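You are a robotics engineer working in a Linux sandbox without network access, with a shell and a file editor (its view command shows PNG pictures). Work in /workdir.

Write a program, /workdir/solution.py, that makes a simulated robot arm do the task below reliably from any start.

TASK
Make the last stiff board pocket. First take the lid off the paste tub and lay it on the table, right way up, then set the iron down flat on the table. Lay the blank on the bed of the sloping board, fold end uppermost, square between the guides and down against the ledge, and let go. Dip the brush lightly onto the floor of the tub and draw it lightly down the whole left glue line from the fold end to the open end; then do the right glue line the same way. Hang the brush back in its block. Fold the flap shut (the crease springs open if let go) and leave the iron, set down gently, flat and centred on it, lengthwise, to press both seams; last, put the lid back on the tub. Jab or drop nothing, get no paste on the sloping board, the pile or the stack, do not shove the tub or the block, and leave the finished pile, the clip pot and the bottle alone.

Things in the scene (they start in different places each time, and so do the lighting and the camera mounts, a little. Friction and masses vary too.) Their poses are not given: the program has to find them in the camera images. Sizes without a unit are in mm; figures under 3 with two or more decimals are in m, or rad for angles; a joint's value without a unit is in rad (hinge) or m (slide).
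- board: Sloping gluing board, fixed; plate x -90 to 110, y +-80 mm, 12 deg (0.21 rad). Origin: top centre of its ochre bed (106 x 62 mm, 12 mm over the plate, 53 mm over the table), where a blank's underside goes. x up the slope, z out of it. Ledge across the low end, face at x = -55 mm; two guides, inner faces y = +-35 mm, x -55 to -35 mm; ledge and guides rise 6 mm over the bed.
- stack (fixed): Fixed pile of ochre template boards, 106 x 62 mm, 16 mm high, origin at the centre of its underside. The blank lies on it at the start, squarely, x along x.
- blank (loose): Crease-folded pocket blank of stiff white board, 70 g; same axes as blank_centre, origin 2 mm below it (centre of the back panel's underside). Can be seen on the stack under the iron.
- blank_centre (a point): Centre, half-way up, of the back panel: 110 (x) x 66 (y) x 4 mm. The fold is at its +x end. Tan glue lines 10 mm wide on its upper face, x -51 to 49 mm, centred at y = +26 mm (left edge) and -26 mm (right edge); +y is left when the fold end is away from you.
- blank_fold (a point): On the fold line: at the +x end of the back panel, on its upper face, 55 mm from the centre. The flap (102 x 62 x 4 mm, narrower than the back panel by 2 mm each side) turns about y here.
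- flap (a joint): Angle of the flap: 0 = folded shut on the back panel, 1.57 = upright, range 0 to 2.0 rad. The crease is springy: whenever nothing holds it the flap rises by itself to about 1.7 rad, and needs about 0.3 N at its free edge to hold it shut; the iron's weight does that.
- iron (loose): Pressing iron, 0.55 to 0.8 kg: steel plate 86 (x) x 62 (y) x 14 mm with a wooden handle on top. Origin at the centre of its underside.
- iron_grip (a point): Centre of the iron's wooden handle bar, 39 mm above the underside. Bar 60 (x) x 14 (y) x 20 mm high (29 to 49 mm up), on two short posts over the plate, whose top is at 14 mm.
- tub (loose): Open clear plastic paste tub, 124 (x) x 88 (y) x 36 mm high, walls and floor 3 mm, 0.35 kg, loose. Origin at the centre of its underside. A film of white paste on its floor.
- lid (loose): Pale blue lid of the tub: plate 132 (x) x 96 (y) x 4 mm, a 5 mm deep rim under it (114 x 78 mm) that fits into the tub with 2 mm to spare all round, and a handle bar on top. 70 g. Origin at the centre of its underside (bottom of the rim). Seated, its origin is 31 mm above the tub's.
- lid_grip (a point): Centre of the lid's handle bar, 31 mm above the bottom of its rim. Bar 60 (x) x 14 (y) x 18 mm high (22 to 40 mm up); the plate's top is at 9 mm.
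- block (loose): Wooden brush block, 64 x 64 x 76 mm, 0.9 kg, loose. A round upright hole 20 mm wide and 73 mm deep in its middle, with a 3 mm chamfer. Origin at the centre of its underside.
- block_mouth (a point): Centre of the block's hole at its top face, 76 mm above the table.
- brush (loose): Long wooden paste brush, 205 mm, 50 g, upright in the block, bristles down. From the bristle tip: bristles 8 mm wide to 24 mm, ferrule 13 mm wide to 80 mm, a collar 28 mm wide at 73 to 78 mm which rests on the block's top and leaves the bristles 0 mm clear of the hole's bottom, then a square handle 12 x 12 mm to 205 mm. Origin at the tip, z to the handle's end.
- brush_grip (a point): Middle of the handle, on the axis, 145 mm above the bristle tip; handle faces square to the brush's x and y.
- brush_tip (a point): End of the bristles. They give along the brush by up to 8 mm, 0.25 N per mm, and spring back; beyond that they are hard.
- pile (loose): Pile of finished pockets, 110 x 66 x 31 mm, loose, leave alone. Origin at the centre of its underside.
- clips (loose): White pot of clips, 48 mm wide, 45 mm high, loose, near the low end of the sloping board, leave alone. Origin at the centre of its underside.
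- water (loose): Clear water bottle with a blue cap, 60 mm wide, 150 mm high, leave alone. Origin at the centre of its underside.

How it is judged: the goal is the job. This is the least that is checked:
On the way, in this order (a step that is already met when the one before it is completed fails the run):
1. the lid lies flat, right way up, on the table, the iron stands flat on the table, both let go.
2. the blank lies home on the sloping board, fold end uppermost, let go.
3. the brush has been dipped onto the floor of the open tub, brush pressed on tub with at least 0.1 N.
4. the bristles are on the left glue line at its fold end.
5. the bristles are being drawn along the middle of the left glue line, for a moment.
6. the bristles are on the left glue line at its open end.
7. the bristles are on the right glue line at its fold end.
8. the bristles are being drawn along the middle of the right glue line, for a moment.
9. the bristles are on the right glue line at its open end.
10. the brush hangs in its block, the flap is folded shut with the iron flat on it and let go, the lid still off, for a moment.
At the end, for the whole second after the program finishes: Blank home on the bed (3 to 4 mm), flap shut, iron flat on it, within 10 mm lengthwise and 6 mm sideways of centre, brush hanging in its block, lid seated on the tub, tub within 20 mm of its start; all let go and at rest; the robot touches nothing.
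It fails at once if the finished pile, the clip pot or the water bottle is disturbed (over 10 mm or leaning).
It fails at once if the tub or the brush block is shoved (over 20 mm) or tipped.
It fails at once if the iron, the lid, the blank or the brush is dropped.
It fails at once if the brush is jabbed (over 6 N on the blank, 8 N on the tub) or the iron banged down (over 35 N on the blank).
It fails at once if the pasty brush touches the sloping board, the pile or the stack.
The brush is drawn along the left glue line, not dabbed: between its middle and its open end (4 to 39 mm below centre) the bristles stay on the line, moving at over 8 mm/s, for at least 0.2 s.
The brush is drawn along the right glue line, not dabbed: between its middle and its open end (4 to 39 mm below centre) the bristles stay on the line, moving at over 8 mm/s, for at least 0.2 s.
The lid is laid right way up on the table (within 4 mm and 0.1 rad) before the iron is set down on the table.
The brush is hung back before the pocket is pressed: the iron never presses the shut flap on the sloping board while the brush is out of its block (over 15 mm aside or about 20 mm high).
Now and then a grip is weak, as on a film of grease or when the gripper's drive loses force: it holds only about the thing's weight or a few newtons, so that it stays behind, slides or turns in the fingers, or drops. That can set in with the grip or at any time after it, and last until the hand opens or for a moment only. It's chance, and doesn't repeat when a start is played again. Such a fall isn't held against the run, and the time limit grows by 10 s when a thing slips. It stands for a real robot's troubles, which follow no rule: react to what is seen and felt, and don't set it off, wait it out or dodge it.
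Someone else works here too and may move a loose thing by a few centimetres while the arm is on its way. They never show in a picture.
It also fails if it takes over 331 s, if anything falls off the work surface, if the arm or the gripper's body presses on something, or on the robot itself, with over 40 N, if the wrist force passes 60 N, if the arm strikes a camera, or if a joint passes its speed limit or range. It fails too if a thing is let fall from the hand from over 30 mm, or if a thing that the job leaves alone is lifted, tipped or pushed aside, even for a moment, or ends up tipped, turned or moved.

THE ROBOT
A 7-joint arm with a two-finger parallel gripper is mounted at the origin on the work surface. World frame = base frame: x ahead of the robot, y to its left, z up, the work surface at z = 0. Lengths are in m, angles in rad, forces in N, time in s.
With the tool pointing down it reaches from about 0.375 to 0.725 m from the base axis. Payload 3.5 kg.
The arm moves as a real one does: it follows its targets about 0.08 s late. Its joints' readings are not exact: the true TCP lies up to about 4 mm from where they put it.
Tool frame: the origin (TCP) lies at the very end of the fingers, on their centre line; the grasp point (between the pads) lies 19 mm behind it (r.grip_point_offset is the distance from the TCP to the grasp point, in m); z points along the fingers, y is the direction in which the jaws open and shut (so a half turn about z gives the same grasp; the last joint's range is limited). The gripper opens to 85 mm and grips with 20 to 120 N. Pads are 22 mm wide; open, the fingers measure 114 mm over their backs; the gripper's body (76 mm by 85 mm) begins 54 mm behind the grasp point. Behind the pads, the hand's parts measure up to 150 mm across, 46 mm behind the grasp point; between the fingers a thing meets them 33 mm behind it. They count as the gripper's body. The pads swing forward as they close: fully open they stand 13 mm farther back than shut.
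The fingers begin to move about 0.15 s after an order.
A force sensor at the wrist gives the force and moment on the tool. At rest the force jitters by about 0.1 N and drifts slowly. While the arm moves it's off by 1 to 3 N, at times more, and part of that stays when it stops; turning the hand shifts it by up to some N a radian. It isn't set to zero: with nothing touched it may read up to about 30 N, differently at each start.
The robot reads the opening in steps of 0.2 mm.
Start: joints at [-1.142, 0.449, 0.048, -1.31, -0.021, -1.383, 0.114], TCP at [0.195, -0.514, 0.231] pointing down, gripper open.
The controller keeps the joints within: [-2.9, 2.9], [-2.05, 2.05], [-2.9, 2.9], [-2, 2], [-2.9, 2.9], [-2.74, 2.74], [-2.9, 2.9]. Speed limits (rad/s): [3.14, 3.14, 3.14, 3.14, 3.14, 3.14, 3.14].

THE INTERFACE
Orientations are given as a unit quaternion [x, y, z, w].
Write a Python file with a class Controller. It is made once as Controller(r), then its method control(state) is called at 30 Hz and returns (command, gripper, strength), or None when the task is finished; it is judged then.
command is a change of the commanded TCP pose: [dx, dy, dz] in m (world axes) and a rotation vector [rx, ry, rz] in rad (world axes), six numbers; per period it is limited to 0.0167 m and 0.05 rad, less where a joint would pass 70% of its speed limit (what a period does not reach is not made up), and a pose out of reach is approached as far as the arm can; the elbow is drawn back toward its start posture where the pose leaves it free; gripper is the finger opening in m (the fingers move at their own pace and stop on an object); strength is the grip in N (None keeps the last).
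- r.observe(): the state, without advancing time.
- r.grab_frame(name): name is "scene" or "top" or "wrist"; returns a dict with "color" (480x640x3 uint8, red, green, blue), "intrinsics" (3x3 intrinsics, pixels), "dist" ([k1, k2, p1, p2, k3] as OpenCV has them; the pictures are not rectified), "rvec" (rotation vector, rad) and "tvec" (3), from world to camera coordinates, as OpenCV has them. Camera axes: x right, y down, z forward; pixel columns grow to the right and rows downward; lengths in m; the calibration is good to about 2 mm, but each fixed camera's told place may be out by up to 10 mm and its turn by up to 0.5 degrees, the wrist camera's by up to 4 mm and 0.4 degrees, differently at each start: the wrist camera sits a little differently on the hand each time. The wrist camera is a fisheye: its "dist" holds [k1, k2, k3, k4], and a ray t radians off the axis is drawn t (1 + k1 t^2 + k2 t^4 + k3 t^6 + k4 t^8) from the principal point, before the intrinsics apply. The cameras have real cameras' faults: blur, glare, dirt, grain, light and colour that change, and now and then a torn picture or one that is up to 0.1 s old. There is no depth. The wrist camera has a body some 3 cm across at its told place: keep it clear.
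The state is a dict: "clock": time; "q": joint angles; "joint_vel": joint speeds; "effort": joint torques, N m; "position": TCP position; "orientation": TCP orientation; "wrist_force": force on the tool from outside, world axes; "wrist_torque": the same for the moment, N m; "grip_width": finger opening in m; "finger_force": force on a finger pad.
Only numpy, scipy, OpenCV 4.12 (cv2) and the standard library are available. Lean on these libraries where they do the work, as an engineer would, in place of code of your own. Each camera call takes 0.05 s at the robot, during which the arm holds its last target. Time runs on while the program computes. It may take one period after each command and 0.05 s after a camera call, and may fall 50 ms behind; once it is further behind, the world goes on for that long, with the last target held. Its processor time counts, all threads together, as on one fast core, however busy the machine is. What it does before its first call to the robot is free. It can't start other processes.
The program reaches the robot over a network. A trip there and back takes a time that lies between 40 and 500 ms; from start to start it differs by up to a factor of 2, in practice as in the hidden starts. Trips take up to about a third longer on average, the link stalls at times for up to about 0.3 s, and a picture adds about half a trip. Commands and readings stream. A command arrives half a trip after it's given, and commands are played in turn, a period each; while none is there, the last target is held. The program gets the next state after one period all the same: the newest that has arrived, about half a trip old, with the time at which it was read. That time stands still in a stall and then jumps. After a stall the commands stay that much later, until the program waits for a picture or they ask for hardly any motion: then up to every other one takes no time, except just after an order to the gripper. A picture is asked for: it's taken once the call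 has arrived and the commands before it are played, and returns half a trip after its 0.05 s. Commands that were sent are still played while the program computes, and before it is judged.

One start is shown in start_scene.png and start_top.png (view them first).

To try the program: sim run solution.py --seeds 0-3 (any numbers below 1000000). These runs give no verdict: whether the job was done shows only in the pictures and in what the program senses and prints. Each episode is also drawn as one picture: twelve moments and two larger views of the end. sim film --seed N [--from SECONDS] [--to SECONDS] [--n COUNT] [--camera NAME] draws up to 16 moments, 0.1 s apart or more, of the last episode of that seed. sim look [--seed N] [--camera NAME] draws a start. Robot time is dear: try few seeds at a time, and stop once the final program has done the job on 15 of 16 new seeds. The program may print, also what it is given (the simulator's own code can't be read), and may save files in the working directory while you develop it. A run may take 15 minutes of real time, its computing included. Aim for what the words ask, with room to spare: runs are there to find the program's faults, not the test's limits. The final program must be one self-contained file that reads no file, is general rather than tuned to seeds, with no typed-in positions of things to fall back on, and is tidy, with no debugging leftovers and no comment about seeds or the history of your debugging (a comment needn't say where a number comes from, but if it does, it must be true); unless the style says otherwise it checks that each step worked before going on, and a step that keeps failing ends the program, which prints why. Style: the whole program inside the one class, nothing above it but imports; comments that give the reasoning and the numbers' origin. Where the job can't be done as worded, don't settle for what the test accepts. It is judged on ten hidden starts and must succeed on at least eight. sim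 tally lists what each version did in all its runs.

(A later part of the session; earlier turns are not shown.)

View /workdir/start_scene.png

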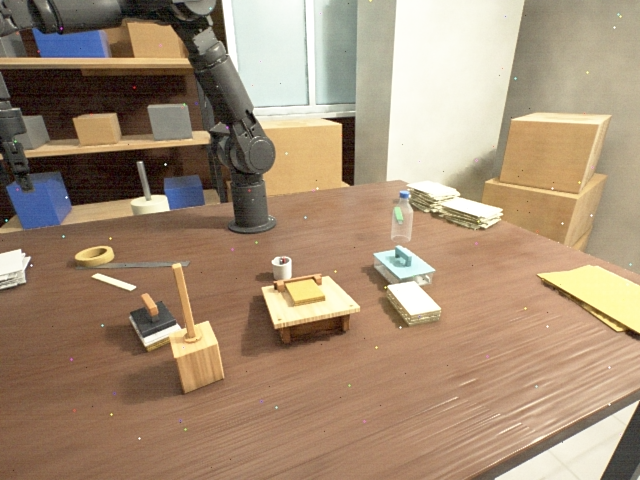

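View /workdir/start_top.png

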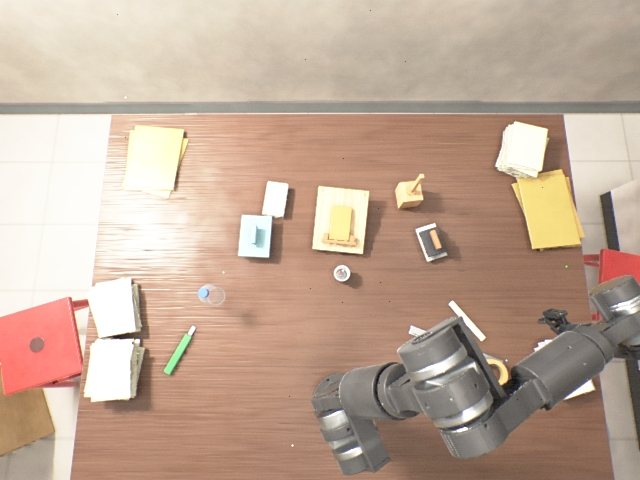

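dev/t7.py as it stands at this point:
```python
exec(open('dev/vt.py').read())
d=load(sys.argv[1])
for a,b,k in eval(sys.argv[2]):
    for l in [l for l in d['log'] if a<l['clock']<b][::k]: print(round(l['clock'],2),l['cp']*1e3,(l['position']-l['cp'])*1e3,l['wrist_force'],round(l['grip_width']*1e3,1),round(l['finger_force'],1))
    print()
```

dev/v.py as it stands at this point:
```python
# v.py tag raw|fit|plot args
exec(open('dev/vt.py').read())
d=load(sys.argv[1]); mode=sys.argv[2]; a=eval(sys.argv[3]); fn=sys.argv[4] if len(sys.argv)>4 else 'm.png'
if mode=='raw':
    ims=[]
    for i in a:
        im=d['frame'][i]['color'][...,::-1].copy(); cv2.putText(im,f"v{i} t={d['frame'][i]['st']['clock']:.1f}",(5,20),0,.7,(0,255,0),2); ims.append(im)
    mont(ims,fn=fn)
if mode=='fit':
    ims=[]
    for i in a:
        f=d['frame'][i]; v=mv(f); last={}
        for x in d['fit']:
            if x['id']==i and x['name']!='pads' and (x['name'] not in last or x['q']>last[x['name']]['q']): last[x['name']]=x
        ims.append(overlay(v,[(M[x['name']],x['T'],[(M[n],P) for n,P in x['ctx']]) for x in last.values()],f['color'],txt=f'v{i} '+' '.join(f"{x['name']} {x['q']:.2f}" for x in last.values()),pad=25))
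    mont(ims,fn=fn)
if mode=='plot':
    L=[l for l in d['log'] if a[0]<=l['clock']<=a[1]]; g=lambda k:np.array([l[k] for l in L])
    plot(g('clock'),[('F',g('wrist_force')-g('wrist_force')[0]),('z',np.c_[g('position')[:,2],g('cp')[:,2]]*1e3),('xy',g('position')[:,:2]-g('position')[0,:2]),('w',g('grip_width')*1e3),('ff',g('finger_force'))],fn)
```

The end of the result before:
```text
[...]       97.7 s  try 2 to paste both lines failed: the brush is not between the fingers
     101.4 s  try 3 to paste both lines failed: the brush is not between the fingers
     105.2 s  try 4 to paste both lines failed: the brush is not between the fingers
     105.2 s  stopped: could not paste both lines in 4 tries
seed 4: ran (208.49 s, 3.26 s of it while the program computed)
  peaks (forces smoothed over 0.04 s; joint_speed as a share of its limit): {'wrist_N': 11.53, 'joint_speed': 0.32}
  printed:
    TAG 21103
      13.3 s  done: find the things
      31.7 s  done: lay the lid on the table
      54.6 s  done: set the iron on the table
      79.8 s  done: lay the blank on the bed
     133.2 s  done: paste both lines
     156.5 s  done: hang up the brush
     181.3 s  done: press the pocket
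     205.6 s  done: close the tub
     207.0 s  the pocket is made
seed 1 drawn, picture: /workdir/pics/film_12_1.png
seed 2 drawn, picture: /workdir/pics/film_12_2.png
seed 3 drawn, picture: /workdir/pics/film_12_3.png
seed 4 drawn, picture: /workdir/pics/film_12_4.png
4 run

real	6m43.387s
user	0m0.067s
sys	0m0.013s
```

```bash
cd /workdir; grep -v search data/run_694.txt | tail -n +42 | cut -c1-130; grep -E "brush|block" data/run_8544.txt | tail -n 12; python3 dev/t7.py 694 "[(160.8,163,3)]"; python3 dev/v.py 8544 fit "[20,21,22]"
```

View /workdir/m.png

View /workdir/pics/film_12_2.png

```text
  39.1   v11 fit iron q=0.86 [ 474.4 -267.1   21.1  -18.5    0.1    0. ] d=[  0.8  -1.6  -0.2   0.8   0.9 -75.3]
  39.1   v11 fit shut blank q=0.95 [ 472.1 -265.3   12.6  -19.8    0.     0. ] d=[ -2.7   1.1  -0.6   0.5   0.1 -24.1]
  40.9   v12 fit iron q=0.73 [ 473.6 -266.4   21.2  -18.5    0.    -0.1] d=[-0.9  0.5  0.1 -2.6  0.7 -1.9]
  46.9   v13 fit iron q=0.52 [ 500.5 -406.3   27.1  -18.6    0.     0. ] d=[ 1.3 -0.  -0.4  1.2  0.3 -2. ]
  46.9   v13 fit iron q=0.39 [ 482.1 -400.4   41.9  -18.7   34.4   -0.1] d=[-0.1 -0.3  0.2  0.3 -0.4 -2.4]
  46.9   v13 fit iron q=0.33 [ 484.2 -401.1   41.3  -18.6   30.9   -0.1] d=[ 0.2 -0.3  1.   0.9 -0.5 -2.3]
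  46.9   v13 fit iron q=0.47 [ 494.9 -404.2   29.1  -19.     6.8   -0.1] d=[-0.1  0.1  1.2  0.5 -1.1 -8.9]
  46.9   v13 fit iron q=0.52 [ 500.5 -406.3   27.1  -18.6    0.     0. ] d=[ 1.3 -0.  -0.4  1.2  0.3 -2. ]
  46.9   v13 fit iron q=0.45 [ 497.5 -405.2   27.9  -18.6    3.4    0. ] d=[ 0.4  0.   0.3  1.1 -1.2 -3. ]
  51.9   feel iron travel=11.0 felt=6.04 lag=0.45 took 4.2
  54.0   v14 fit iron q=0.43 [ 501.  -404.9   -3.2  -18.2   -0.1   -0. ] d=[ 0.8  0.4 -0.5 -0.8 -0.4  3.1]
  54.0   v14 fit iron q=0.43 [ 501.  -404.9   -3.2  -18.2   -0.1   -0. ] d=[ 0.8  0.4 -0.5 -0.8 -0.4  3.1]
  54.0   v14 fit iron q=0.38 [ 501.  -404.8   -3.2  -18.4   -0.1   -0. ] d=[ 0.7  0.6 -0.5 -0.5 -0.6 79.5]
  54.0   v14 fit iron q=0.40 [ 500.9 -404.7   -3.3  -18.3   -0.1   -0. ] d=[  0.7   0.5  -0.6  -0.5  -0.8 -78.5]
  54.0 >> done: set the iron on the table
  58.6   v15 fit blank q=0.70 [ 472.6 -266.6   14.2  -18.8    0.1    0. ] d=[ 0.9 -1.   1.6  0.3  1.5 17.6]
  58.6   v15 fit blank q=0.70 [ 472.6 -266.6   14.2  -18.8    0.1    0. ] d=[ 0.9 -1.   1.6  0.3  1.5 17.6]
  58.6   v15 fit blank q=0.70 [ 472.6 -266.6   14.2  -18.7    0.1    0. ] d=[  3.8  -1.4   1.6   0.3   1.4 -62.3]
  58.6   v15 fit blank q=0.70 [ 472.6 -266.6   14.2  -18.8    0.1    0.1] d=[ 4.  -0.7  1.6  0.3  1.4 97.4]
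  60.6   v16 fit blank q=0.69 [ 472.6 -266.5   14.   -18.7   -0.     0. ] d=[-0.   0.  -0.1  0.6 -0.   0.7]
  63.2   v17 fit blank q=0.73 [ 472.6 -266.9   82.1  -18.8    0.     0. ] d=[ 0.  -0.3 -0.   0.4  0.7 -1.3]
  66.9   v18 fit blank q=0.68 [532.7 -10.6  79.5 -10.1 -11.9  -0.1] d=[0.  0.2 0.3 0.5 0.4 1.7]
  66.9   v18 fit board q=0.86 [536.  -11.4  50.3 -10.2 -12.   -0. ] d=[-0.  -0.2 -0.   0.   0.   0. ]
  72.6   feel blank travel=13.0 felt=7.93 lag=0.43 took 5.2
  76.0   feel blank travel=6.0 felt=3.01 lag=0.43 took 3.3
  78.2   v19 fit board q=0.73 [536.6 -11.6  51.1 -10.2 -12.   -0. ] d=[ 0.8 -0.3  0.7 -0.1  0.5 -1. ]
  78.2   v19 fit blank q=0.70 [536.3 -11.6  50.9 -10.2 -12.    0. ] d=[-0.3 -0.1 -0.1  0.6  0.1  0.3]
  78.2 >> done: lay the blank on the bed
  81.9   v20 fit block q=0.85 [ 642.7 -222.2   -3.    20.6    0.1    0. ] d=[ 8.2 -1.1 -0.3  0.3  1.8 -3.4]
  81.9   v20 fit block q=0.85 [ 642.7 -222.3   -2.9   20.5    0.1    0. ] d=[-0.8 -1.1 -0.2  0.2  1.8 -4.2]
  81.9   v20 fit block q=0.85 [ 642.7 -222.2   -3.    20.6    0.1    0. ] d=[ -0.9  -1.   -0.2   0.3   1.8 -83.4]
  81.9   v20 fit block q=0.84 [ 642.7 -222.2   -3.    20.6    0.1    0. ] d=[-0.7 -1.1 -0.2  0.2  1.8 76.3]
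  81.9   v20 fit brush q=0.94 [ 642.7 -221.5   -0.    20.4    0.     0. ] d=[ 0.2  0.7 -0.   0.2  0.1 -3.7]
  83.8   v21 fit brush q=0.51 [ 642.2 -222.    -0.1   19.9   -0.     0. ] d=[-0.6 -0.3 -0.1  0.2 -0.5 -8.6]
  92.8   v22 fit tub q=0.57 [483.7 280.7  -4.6 -14.8  -0.    0. ] d=[-3.8 -5.7 -1.8  0.3 -0.5 -0. ]
  92.8   v22 fit tub q=0.57 [483.7 280.7  -4.6 -14.8  -0.    0. ] d=[-3.8 -5.7 -1.8  0.3 -0.5 -0. ]
  92.8   v22 fit tub q=0.57 [483.8 280.8  -4.7 -14.9  -0.    0. ] d=[-0.5 -2.6 -1.9  0.2 -0.6 78.8]
  92.8   v22 fit tub q=0.90 [483.9 286.5  -3.4 -14.7   0.   -0. ] d=[ -2.1   0.1  -0.6  -0.    0.1 -78.1]
  94.4   v23 fit held brush q=0.94 [473.7 287.8  49.8 -10.2   0.1  -0.1] d=[ 0.3 -0.8 -0.   0.1  0.  -0. ]
  96.0   force [ -0.85  -6.65 -26.63]
 100.0   feel brush travel=16.0 felt=10.71 lag=0.42 took 4.8
 100.7   force [ -0.47  -6.33 -25.64]
 102.0   force [ -0.64  -6.53 -26.7 ]
 106.5   v24 fit held brush q=0.93 [520.5  -9.4  77.9 -10.2  -8.5  -0. ] d=[ 0.  -0.6  0.   0.1  0.  -0. ]
 106.5   v24 fit board q=0.86 [536.4 -11.5  51.3 -10.2 -12.   -0. ] d=[-0.1  0.1  0.2 -0.2 -0.1  0.4]
 108.5   force [ -0.8   -6.49 -26.58]
 112.2   feel brush travel=14.0 felt=10.15 lag=0.43 took 4.6
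 116.5   force [ -0.53  -6.78 -25.36]
 118.1   force [ -0.84  -6.44 -26.66]
 120.0   v25 fit held brush q=0.93 [520.3  -9.7  78.4 -10.2  -8.7   0. ] d=[-0.1 -0.9  0.   0.1  0.   0. ]
 120.0   v25 fit board q=0.86 [536.4 -11.5  51.2 -10.2 -12.   -0. ] d=[-0.  -0.  -0.  -0.3 -0.  -0.5]
 121.7   force [ -0.92  -6.43 -26.58]
 125.2   feel brush travel=14.0 felt=9.88 lag=0.43 took 4.1
 129.5   force [ -0.37  -6.9  -25.53]
 130.8   force [ -0.66  -6.6  -26.76]
 132.7   v26 fit held brush q=0.93 [520.3  -9.7  78.2 -10.2  -8.6   0. ] d=[-0.1 -1.   0.   0.1  0.  -0. ]
 132.7   v26 fit board q=0.85 [536.4 -11.5  51.4 -10.2 -12.   -0.1] d=[-0.   0.   0.1 -0.1 -0.2  0.3]
 132.7 >> done: paste both lines
 136.9   v27 fit block q=0.99 [ 642.6 -222.1   -3.1   20.5    0.     0. ] d=[-0.   0.1 -0.1  0.6  0.8 -1.5]
 136.9   v27 fit block q=0.99 [ 642.6 -222.1   -3.1   20.5    0.     0. ] d=[-0.   0.1 -0.1  0.6  0.8 -1.5]
 136.9   v27 fit block q=0.99 [ 642.6 -222.1   -3.1   20.5    0.     0. ] d=[-0.   0.1 -0.1  0.6  0.7 78.2]
 136.9   v27 fit block q=0.99 [ 642.6 -222.1   -3.1   20.5    0.     0. ] d=[  0.    0.1  -0.1   0.5   0.7 -81.2]
 138.1   force [ -0.61  -6.46 -26.81]
 149.1   feel brush travel=73.0 felt=None lag=0.43 took 11.7
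 149.7   force [ -0.78  -6.54 -26.79]
 152.6   feel brush travel=12.0 felt=5.6 lag=0.43 took 3.6
 154.9   v28 fit block q=0.99 [ 642.6 -222.1   -3.3   20.4    0.1    0. ] d=[-0.  -0.  -0.1  0.6  0.9 -1.8]
 154.9   v28 fit block q=0.99 [ 642.6 -222.1   -3.3   20.4    0.1    0. ] d=[-0.  -0.  -0.1  0.6  0.9 -1.8]
 154.9   v28 fit block q=0.99 [ 642.6 -222.1   -3.3   20.4    0.1    0. ] d=[-0.  -0.  -0.1  0.5  1.  77.8]
 154.9   v28 fit block q=0.99 [ 642.6 -222.1   -3.3   20.4    0.1    0. ] d=[ -0.   -0.   -0.1   0.6   0.9 -81.5]
 154.9   v28 fit brush q=0.78 [ 642.5 -221.9   -0.3   20.1   -0.     0. ] d=[ 0.1  0.3 -0.   0.6 -0.  -4.5]
 154.9 >> done: hang up the brush
 158.7   v29 fit iron q=0.56 [ 500.6 -405.1   -4.1  -18.6   -0.    -0.1] d=[-0.3 -0.3 -0.9 -2.2 -0.3 -7.8]
 158.7   v29 fit iron q=0.56 [ 500.6 -405.1   -4.1  -18.6   -0.    -0.1] d=[-0.3 -0.3 -0.9 -2.2 -0.3 -7.8]
 158.7   v29 fit iron q=0.55 [ 500.6 -405.1   -4.1  -18.7   -0.    -0.1] d=[-0.3 -0.4 -0.9 -2.2 -0.3 71.3]
 158.7   v29 fit iron q=0.55 [ 500.5 -405.1   -4.1  -18.6   -0.    -0.1] d=[ -0.4  -0.3  -0.9  -2.2  -0.3 -87. ]
 160.5   v30 fit iron q=0.52 [ 501.4 -405.4   -3.8  -18.7    0.    -0.1] d=[ 0.9 -0.   0.3 -2.   0.2 -2.5]
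 162.6 >> try 1 to press the pocket failed: the iron slipped out of the fingers
 167.2   v31 fit iron q=0.54 [ 501.4 -405.1   -2.6  -18.6    0.    -0. ] d=[  0.   -0.2   0.2  -0.4   0.1 -89.6]
 167.2   v31 fit iron q=0.64 [ 505.6 -409.9    1.6  -18.9   -6.2   -3.7] d=[   5.3   -3.8    4.3  -69.7 -105.   -99.3]
 167.2   v31 fit iron q=0.54 [ 501.4 -405.1   -2.5  -18.7    0.    -0. ] d=[ 0.1 -0.2  0.2 -0.4  0.1 -1.6]
 167.2   v31 fit iron q=0.54 [ 505.7 -409.7    1.1  -19.    -6.3   -3.5] d=[   5.6   -3.2    3.8  -61.4 -110.1  -11.1]
 167.2   v31 fit iron q=0.54 [ 501.4 -405.1   -2.6  -18.8    0.    -0. ] d=[ 0.1 -0.2  0.2 -0.4  0.1 86.5]
 167.2   v31 fit iron q=0.64 [ 505.6 -409.9    1.8  -19.    -6.2   -3.7] d=[   5.9   -2.9    4.5  -60.1 -110.8   80. ]
 169.7   v32 fit iron q=0.61 [ 500.6 -407.2   -1.9  -18.6    0.2   -3.4] d=[ -6.    1.1  -2.8   5.4 111.2  12. ]
 169.7   v32 fit iron q=0.61 [ 500.6 -407.2   -1.9  -18.6    0.2   -3.4] d=[ -6.    1.1  -2.8   5.4 111.2  12. ]
 169.7   v32 fit iron q=0.60 [ 500.6 -407.2   -2.   -18.6    0.2   -3.4] d=[ -5.9   1.6  -2.9  10.3 110.8 -67.5]
 169.7   v32 fit iron q=0.61 [ 500.6 -407.2   -2.1  -18.7    0.1   -3.4] d=[ -6.1   0.6  -3.    1.5 109.6  91.3]
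 171.5   v33 fit iron q=0.55 [ 500.5 -407.3   -2.9  -18.9    0.1   -3.4] d=[-0.  -0.1 -0.8 -0.1 -0.2 -3.2]
 174.2   v34 fit iron q=0.72 [ 501.3 -406.3   27.   -18.9    0.1   -3.4] d=[ 0.4  0.3 -0.6 -1.3 -0.5 -4.3]
 182.6   v35 fit iron q=0.74 [533.6 -10.7  77.4 -10.4 -11.6   0.1] d=[ 0.3  0.6  1.3  2.8  5.4 -3.6]
 182.6   v35 fit board q=0.92 [536.8 -11.6  50.3 -10.3 -11.9  -0.1] d=[ 0.2 -0.  -1.2 -0.6  1.4 -0.6]
 186.8   feel iron travel=11.0 felt=4.22 lag=0.42 took 3.5
 189.1   v36 fit iron q=0.79 [536.9 -11.3  59.2 -10.5 -12.    0. ] d=[ 0.2  0.3  0.8  0.6 -1.7 -4.7]
 189.1   v36 fit board q=0.87 [536.3 -11.6  52.3 -10.3 -11.9  -0.1] d=[-0.  -0.1  2.1 -0.6  0.2 -0.6]
 189.1   v36 fit shut blank q=0.78 [536.2 -11.6  51.3 -10.1 -12.   -0.1] d=[-0.3 -0.  -1.   0.1 -0.8  3.1]
 189.1 >> done: press the pocket
 193.8   v37 fit tub q=0.98 [488.6 284.8  -2.8 -14.9   0.3  -0. ] d=[ 5.  -0.5  0.6 -0.3  5.7 -2.8]
 193.8   v37 fit tub q=0.98 [488.6 284.7  -2.7 -14.9   0.3  -0. ] d=[ 2.  -0.5  0.7 -0.3  5.3 -2.6]
 193.8   v37 fit tub q=0.72 [485.5 286.9  -6.6 -14.9  -0.    0. ] d=[ -1.7  -2.   -3.2   0.3  -0.2 -83.2]
 193.8   v37 fit tub q=0.98 [488.6 284.7  -2.8 -14.9   0.3  -0. ] d=[ 1.8  2.7  0.6 -0.3  5.2 77.3]
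 198.1   v38 fit lid q=1.00 [474.8 470.1  -3.4 -14.9   0.1  -0.1] d=[-0.1  0.1 -0.  -0.9  2.3  0.1]
 198.1   v38 fit lid q=1.00 [474.8 470.1  -3.4 -14.9   0.1  -0.1] d=[-0.1  0.1 -0.  -0.9  2.3  0.1]
 198.1   v38 fit lid q=1.00 [474.8 470.1  -3.4 -14.9   0.1  -0. ] d=[-0.1  0.1 -0.  -0.9  2.3 80. ]
 198.1   v38 fit lid q=1.00 [474.8 470.1  -3.4 -14.9   0.1  -0.1] d=[ -0.1   0.1  -0.   -0.9   2.4 -79.9]
 199.9   v39 fit lid q=1.00 [474.9 470.1  -3.6 -14.9   0.1   0. ] d=[ 0.1  0.1 -0.2  0.   1.7  0.4]
 204.0   v40 fit lid q=1.00 [520.6 404.9  57.6 -15.    0.2   0. ] d=[ 0.  -0.6  0.4  0.1  4.1 -1.4]
 204.0   v40 fit tub q=0.93 [486.9 284.9  -2.9 -14.8   0.2   0. ] d=[-1.7 -0.3 -0.1  0.4  2.8  0.7]
 204.0   v40 fit tub q=0.93 [486.9 284.9  -2.9 -14.8   0.2   0. ] d=[ 1.3 -0.3 -0.1  0.4  2.7  0.7]
 204.0   v40 fit tub q=0.93 [486.9 284.9  -2.9 -14.8   0.2   0. ] d=[  1.5   2.6  -0.1   0.4   2.7 -79.1]
 204.0   v40 fit tub q=0.92 [486.9 284.9  -2.9 -14.8   0.2   0. ] d=[-1.9  2.6 -0.1  0.4  2.8 80.6]
 210.9   feel lid travel=13.0 felt=9.04 lag=0.45 took 5.3
 213.1   v41 fit lid q=1.00 [488.4 285.1  27.8 -14.9   0.4  -0.2] d=[-0.3  0.3 -0.5 -3.7  6.2 -1. ]
 213.1 >> done: close the tub
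 214.5 >> the pocket is made
  99.4   v24 fit block q=0.76 [641.2 228.   -1.7 -10.4   0.1   0. ] d=[-0.4  0.  -0.   0.   1.6 78.6]
  99.4   v24 fit brush q=0.74 [642.5 228.3   1.2 -10.5   0.1   0. ] d=[ 1.2  0.5 -0.   0.1  0.9 -3.9]
 101.4   v25 fit brush q=0.19 [642.9 229.3   1.2 -10.6   0.1  -0. ] d=[ 0.2  1.1 -0.  -0.7  0.1 -0.5]
 101.4 >> try 3 to paste both lines failed: the brush is not between the fingers
 103.1   v26 search block [641.2 228.   -1.7 -10.3   0.    0. ]
 103.1   v26 fit block q=0.70 [641.6 227.9  -1.7 -10.4   0.   -0. ] d=[ 0.4 -0.   0.1 -0.1  0.4 -0.6]
 103.1   v26 fit block q=0.70 [641.6 227.9  -1.7 -10.4   0.   -0. ] d=[ 0.4 -0.   0.1 -0.1  0.4 -0.6]
 103.1   v26 fit block q=0.71 [641.6 227.9  -1.7 -10.3   0.   -0. ] d=[  0.3  -0.1   0.1  -0.1   0.4 -79.4]
 103.1   v26 fit block q=0.70 [641.6 227.9  -1.7 -10.4   0.   -0. ] d=[ 0.4  0.   0.1 -0.1  0.5 78.4]
 103.1   v26 fit brush q=0.71 [642.3 228.3   1.3 -10.6   0.   -0. ] d=[ 0.7  0.6 -0.   0.   0.5 -5.2]
 105.2   v27 fit brush q=0.20 [642.8 229.4   1.3 -10.6   0.   -0. ] d=[ 0.2  1.2 -0.  -0.7  0.1 -0.5]
 105.2 >> try 4 to paste both lines failed: the brush is not between the fingers
160.82 [ 500.51 -405.07   16.9 ] [-0.08  0.09 -0.12] [ -0.73  -6.49 -26.09] 84.9 0.0
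160.92 [ 500.51 -405.07   16.9 ] [-0.07  0.08 -0.26] [ -0.78  -6.58 -25.96] 72.7 0.0
161.02 [ 500.51 -405.07   16.9 ] [-0.13  0.11 -0.38] [ -0.62  -6.56 -26.11] 58.6 0.0
161.12 [ 500.51 -405.07   16.9 ] [-0.14  0.12 -0.35] [ -0.64  -6.82 -26.12] 43.5 0.0
161.22 [ 500.51 -405.07   16.9 ] [-0.04  0.04 -0.01] [ -0.59  -6.62 -26.08] 27.7 0.0
161.31 [ 500.51 -405.07   16.9 ] [-0.03 -0.13  0.28] [ -1.85  -8.28 -14.55] 13.4 36.4
161.39 [ 500.51 -405.07   16.9 ] [ 0.04 -0.2   0.39] [ -0.74  -6.62 -26.29] 12.9 69.2
161.51 [ 500.51 -405.07   16.9 ] [ 0.04 -0.21  0.4 ] [ -0.6   -7.01 -26.21] 12.9 69.2
161.62 [ 500.51 -405.07   17.95] [ 0.04 -0.2  -0.74] [ -0.66  -6.94 -27.4 ] 13.7 20.9
161.71 [ 500.51 -405.07   22.09] [ 0.04 -0.2  -4.87] [ -0.91  -6.93 -27.58] 13.7 16.2
161.81 [ 500.51 -405.07   26.71] [ 0.04 -0.19 -9.45] [ -0.72  -6.76 -27.49] 13.7 16.1
161.9 [ 500.51 -405.07   28.9 ] [  0.06  -0.21 -11.13] [ -0.77  -6.75 -27.76] 13.7 15.8
162.0 [ 500.51 -405.07   31.72] [ -0.31  -0.08 -11.13] [ -0.8   -6.89 -27.67] 13.7 14.3
162.11 [ 500.51 -405.07   37.9 ] [ -0.84   0.11 -12.18] [ -0.55  -6.53 -27.22] 13.7 12.0
162.19 [ 500.51 -405.07   44.09] [ -0.68   0.08 -15.31] [ -0.78  -6.83 -27.23] 13.7 13.1
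162.3 [ 500.51 -405.07   46.9 ] [ -0.68   0.07 -16.02] [ -0.36  -6.8  -28.36] 13.6 15.7
162.39 [ 500.51 -405.07   46.9 ] [ -0.6    0.06 -11.12] [ -0.27  -6.27 -28.14] 13.6 15.7
162.51 [ 500.51 -405.07   46.9 ] [ 0.01 -0.13 -3.23] [ -0.39  -6.84 -27.19] 13.2 15.6
162.61 [ 500.51 -405.07   46.9 ] [0.89 0.18 1.  ] [ -1.73  -8.19 -24.86] 7.1 0.0
162.71 [ 500.51 -405.07   46.9 ] [2.63 1.46 1.25] [ -0.53  -6.28 -26.19] 0.0 0.0
162.79 [ 500.51 -405.07   46.9 ] [1.69 0.58 1.27] [ -0.8   -6.91 -26.14] 0.0 0.0
162.82 [ 500.51 -405.07   46.9 ] [1.45 0.34 1.26] [ -0.68  -6.79 -26.27] 0.0 0.0
```

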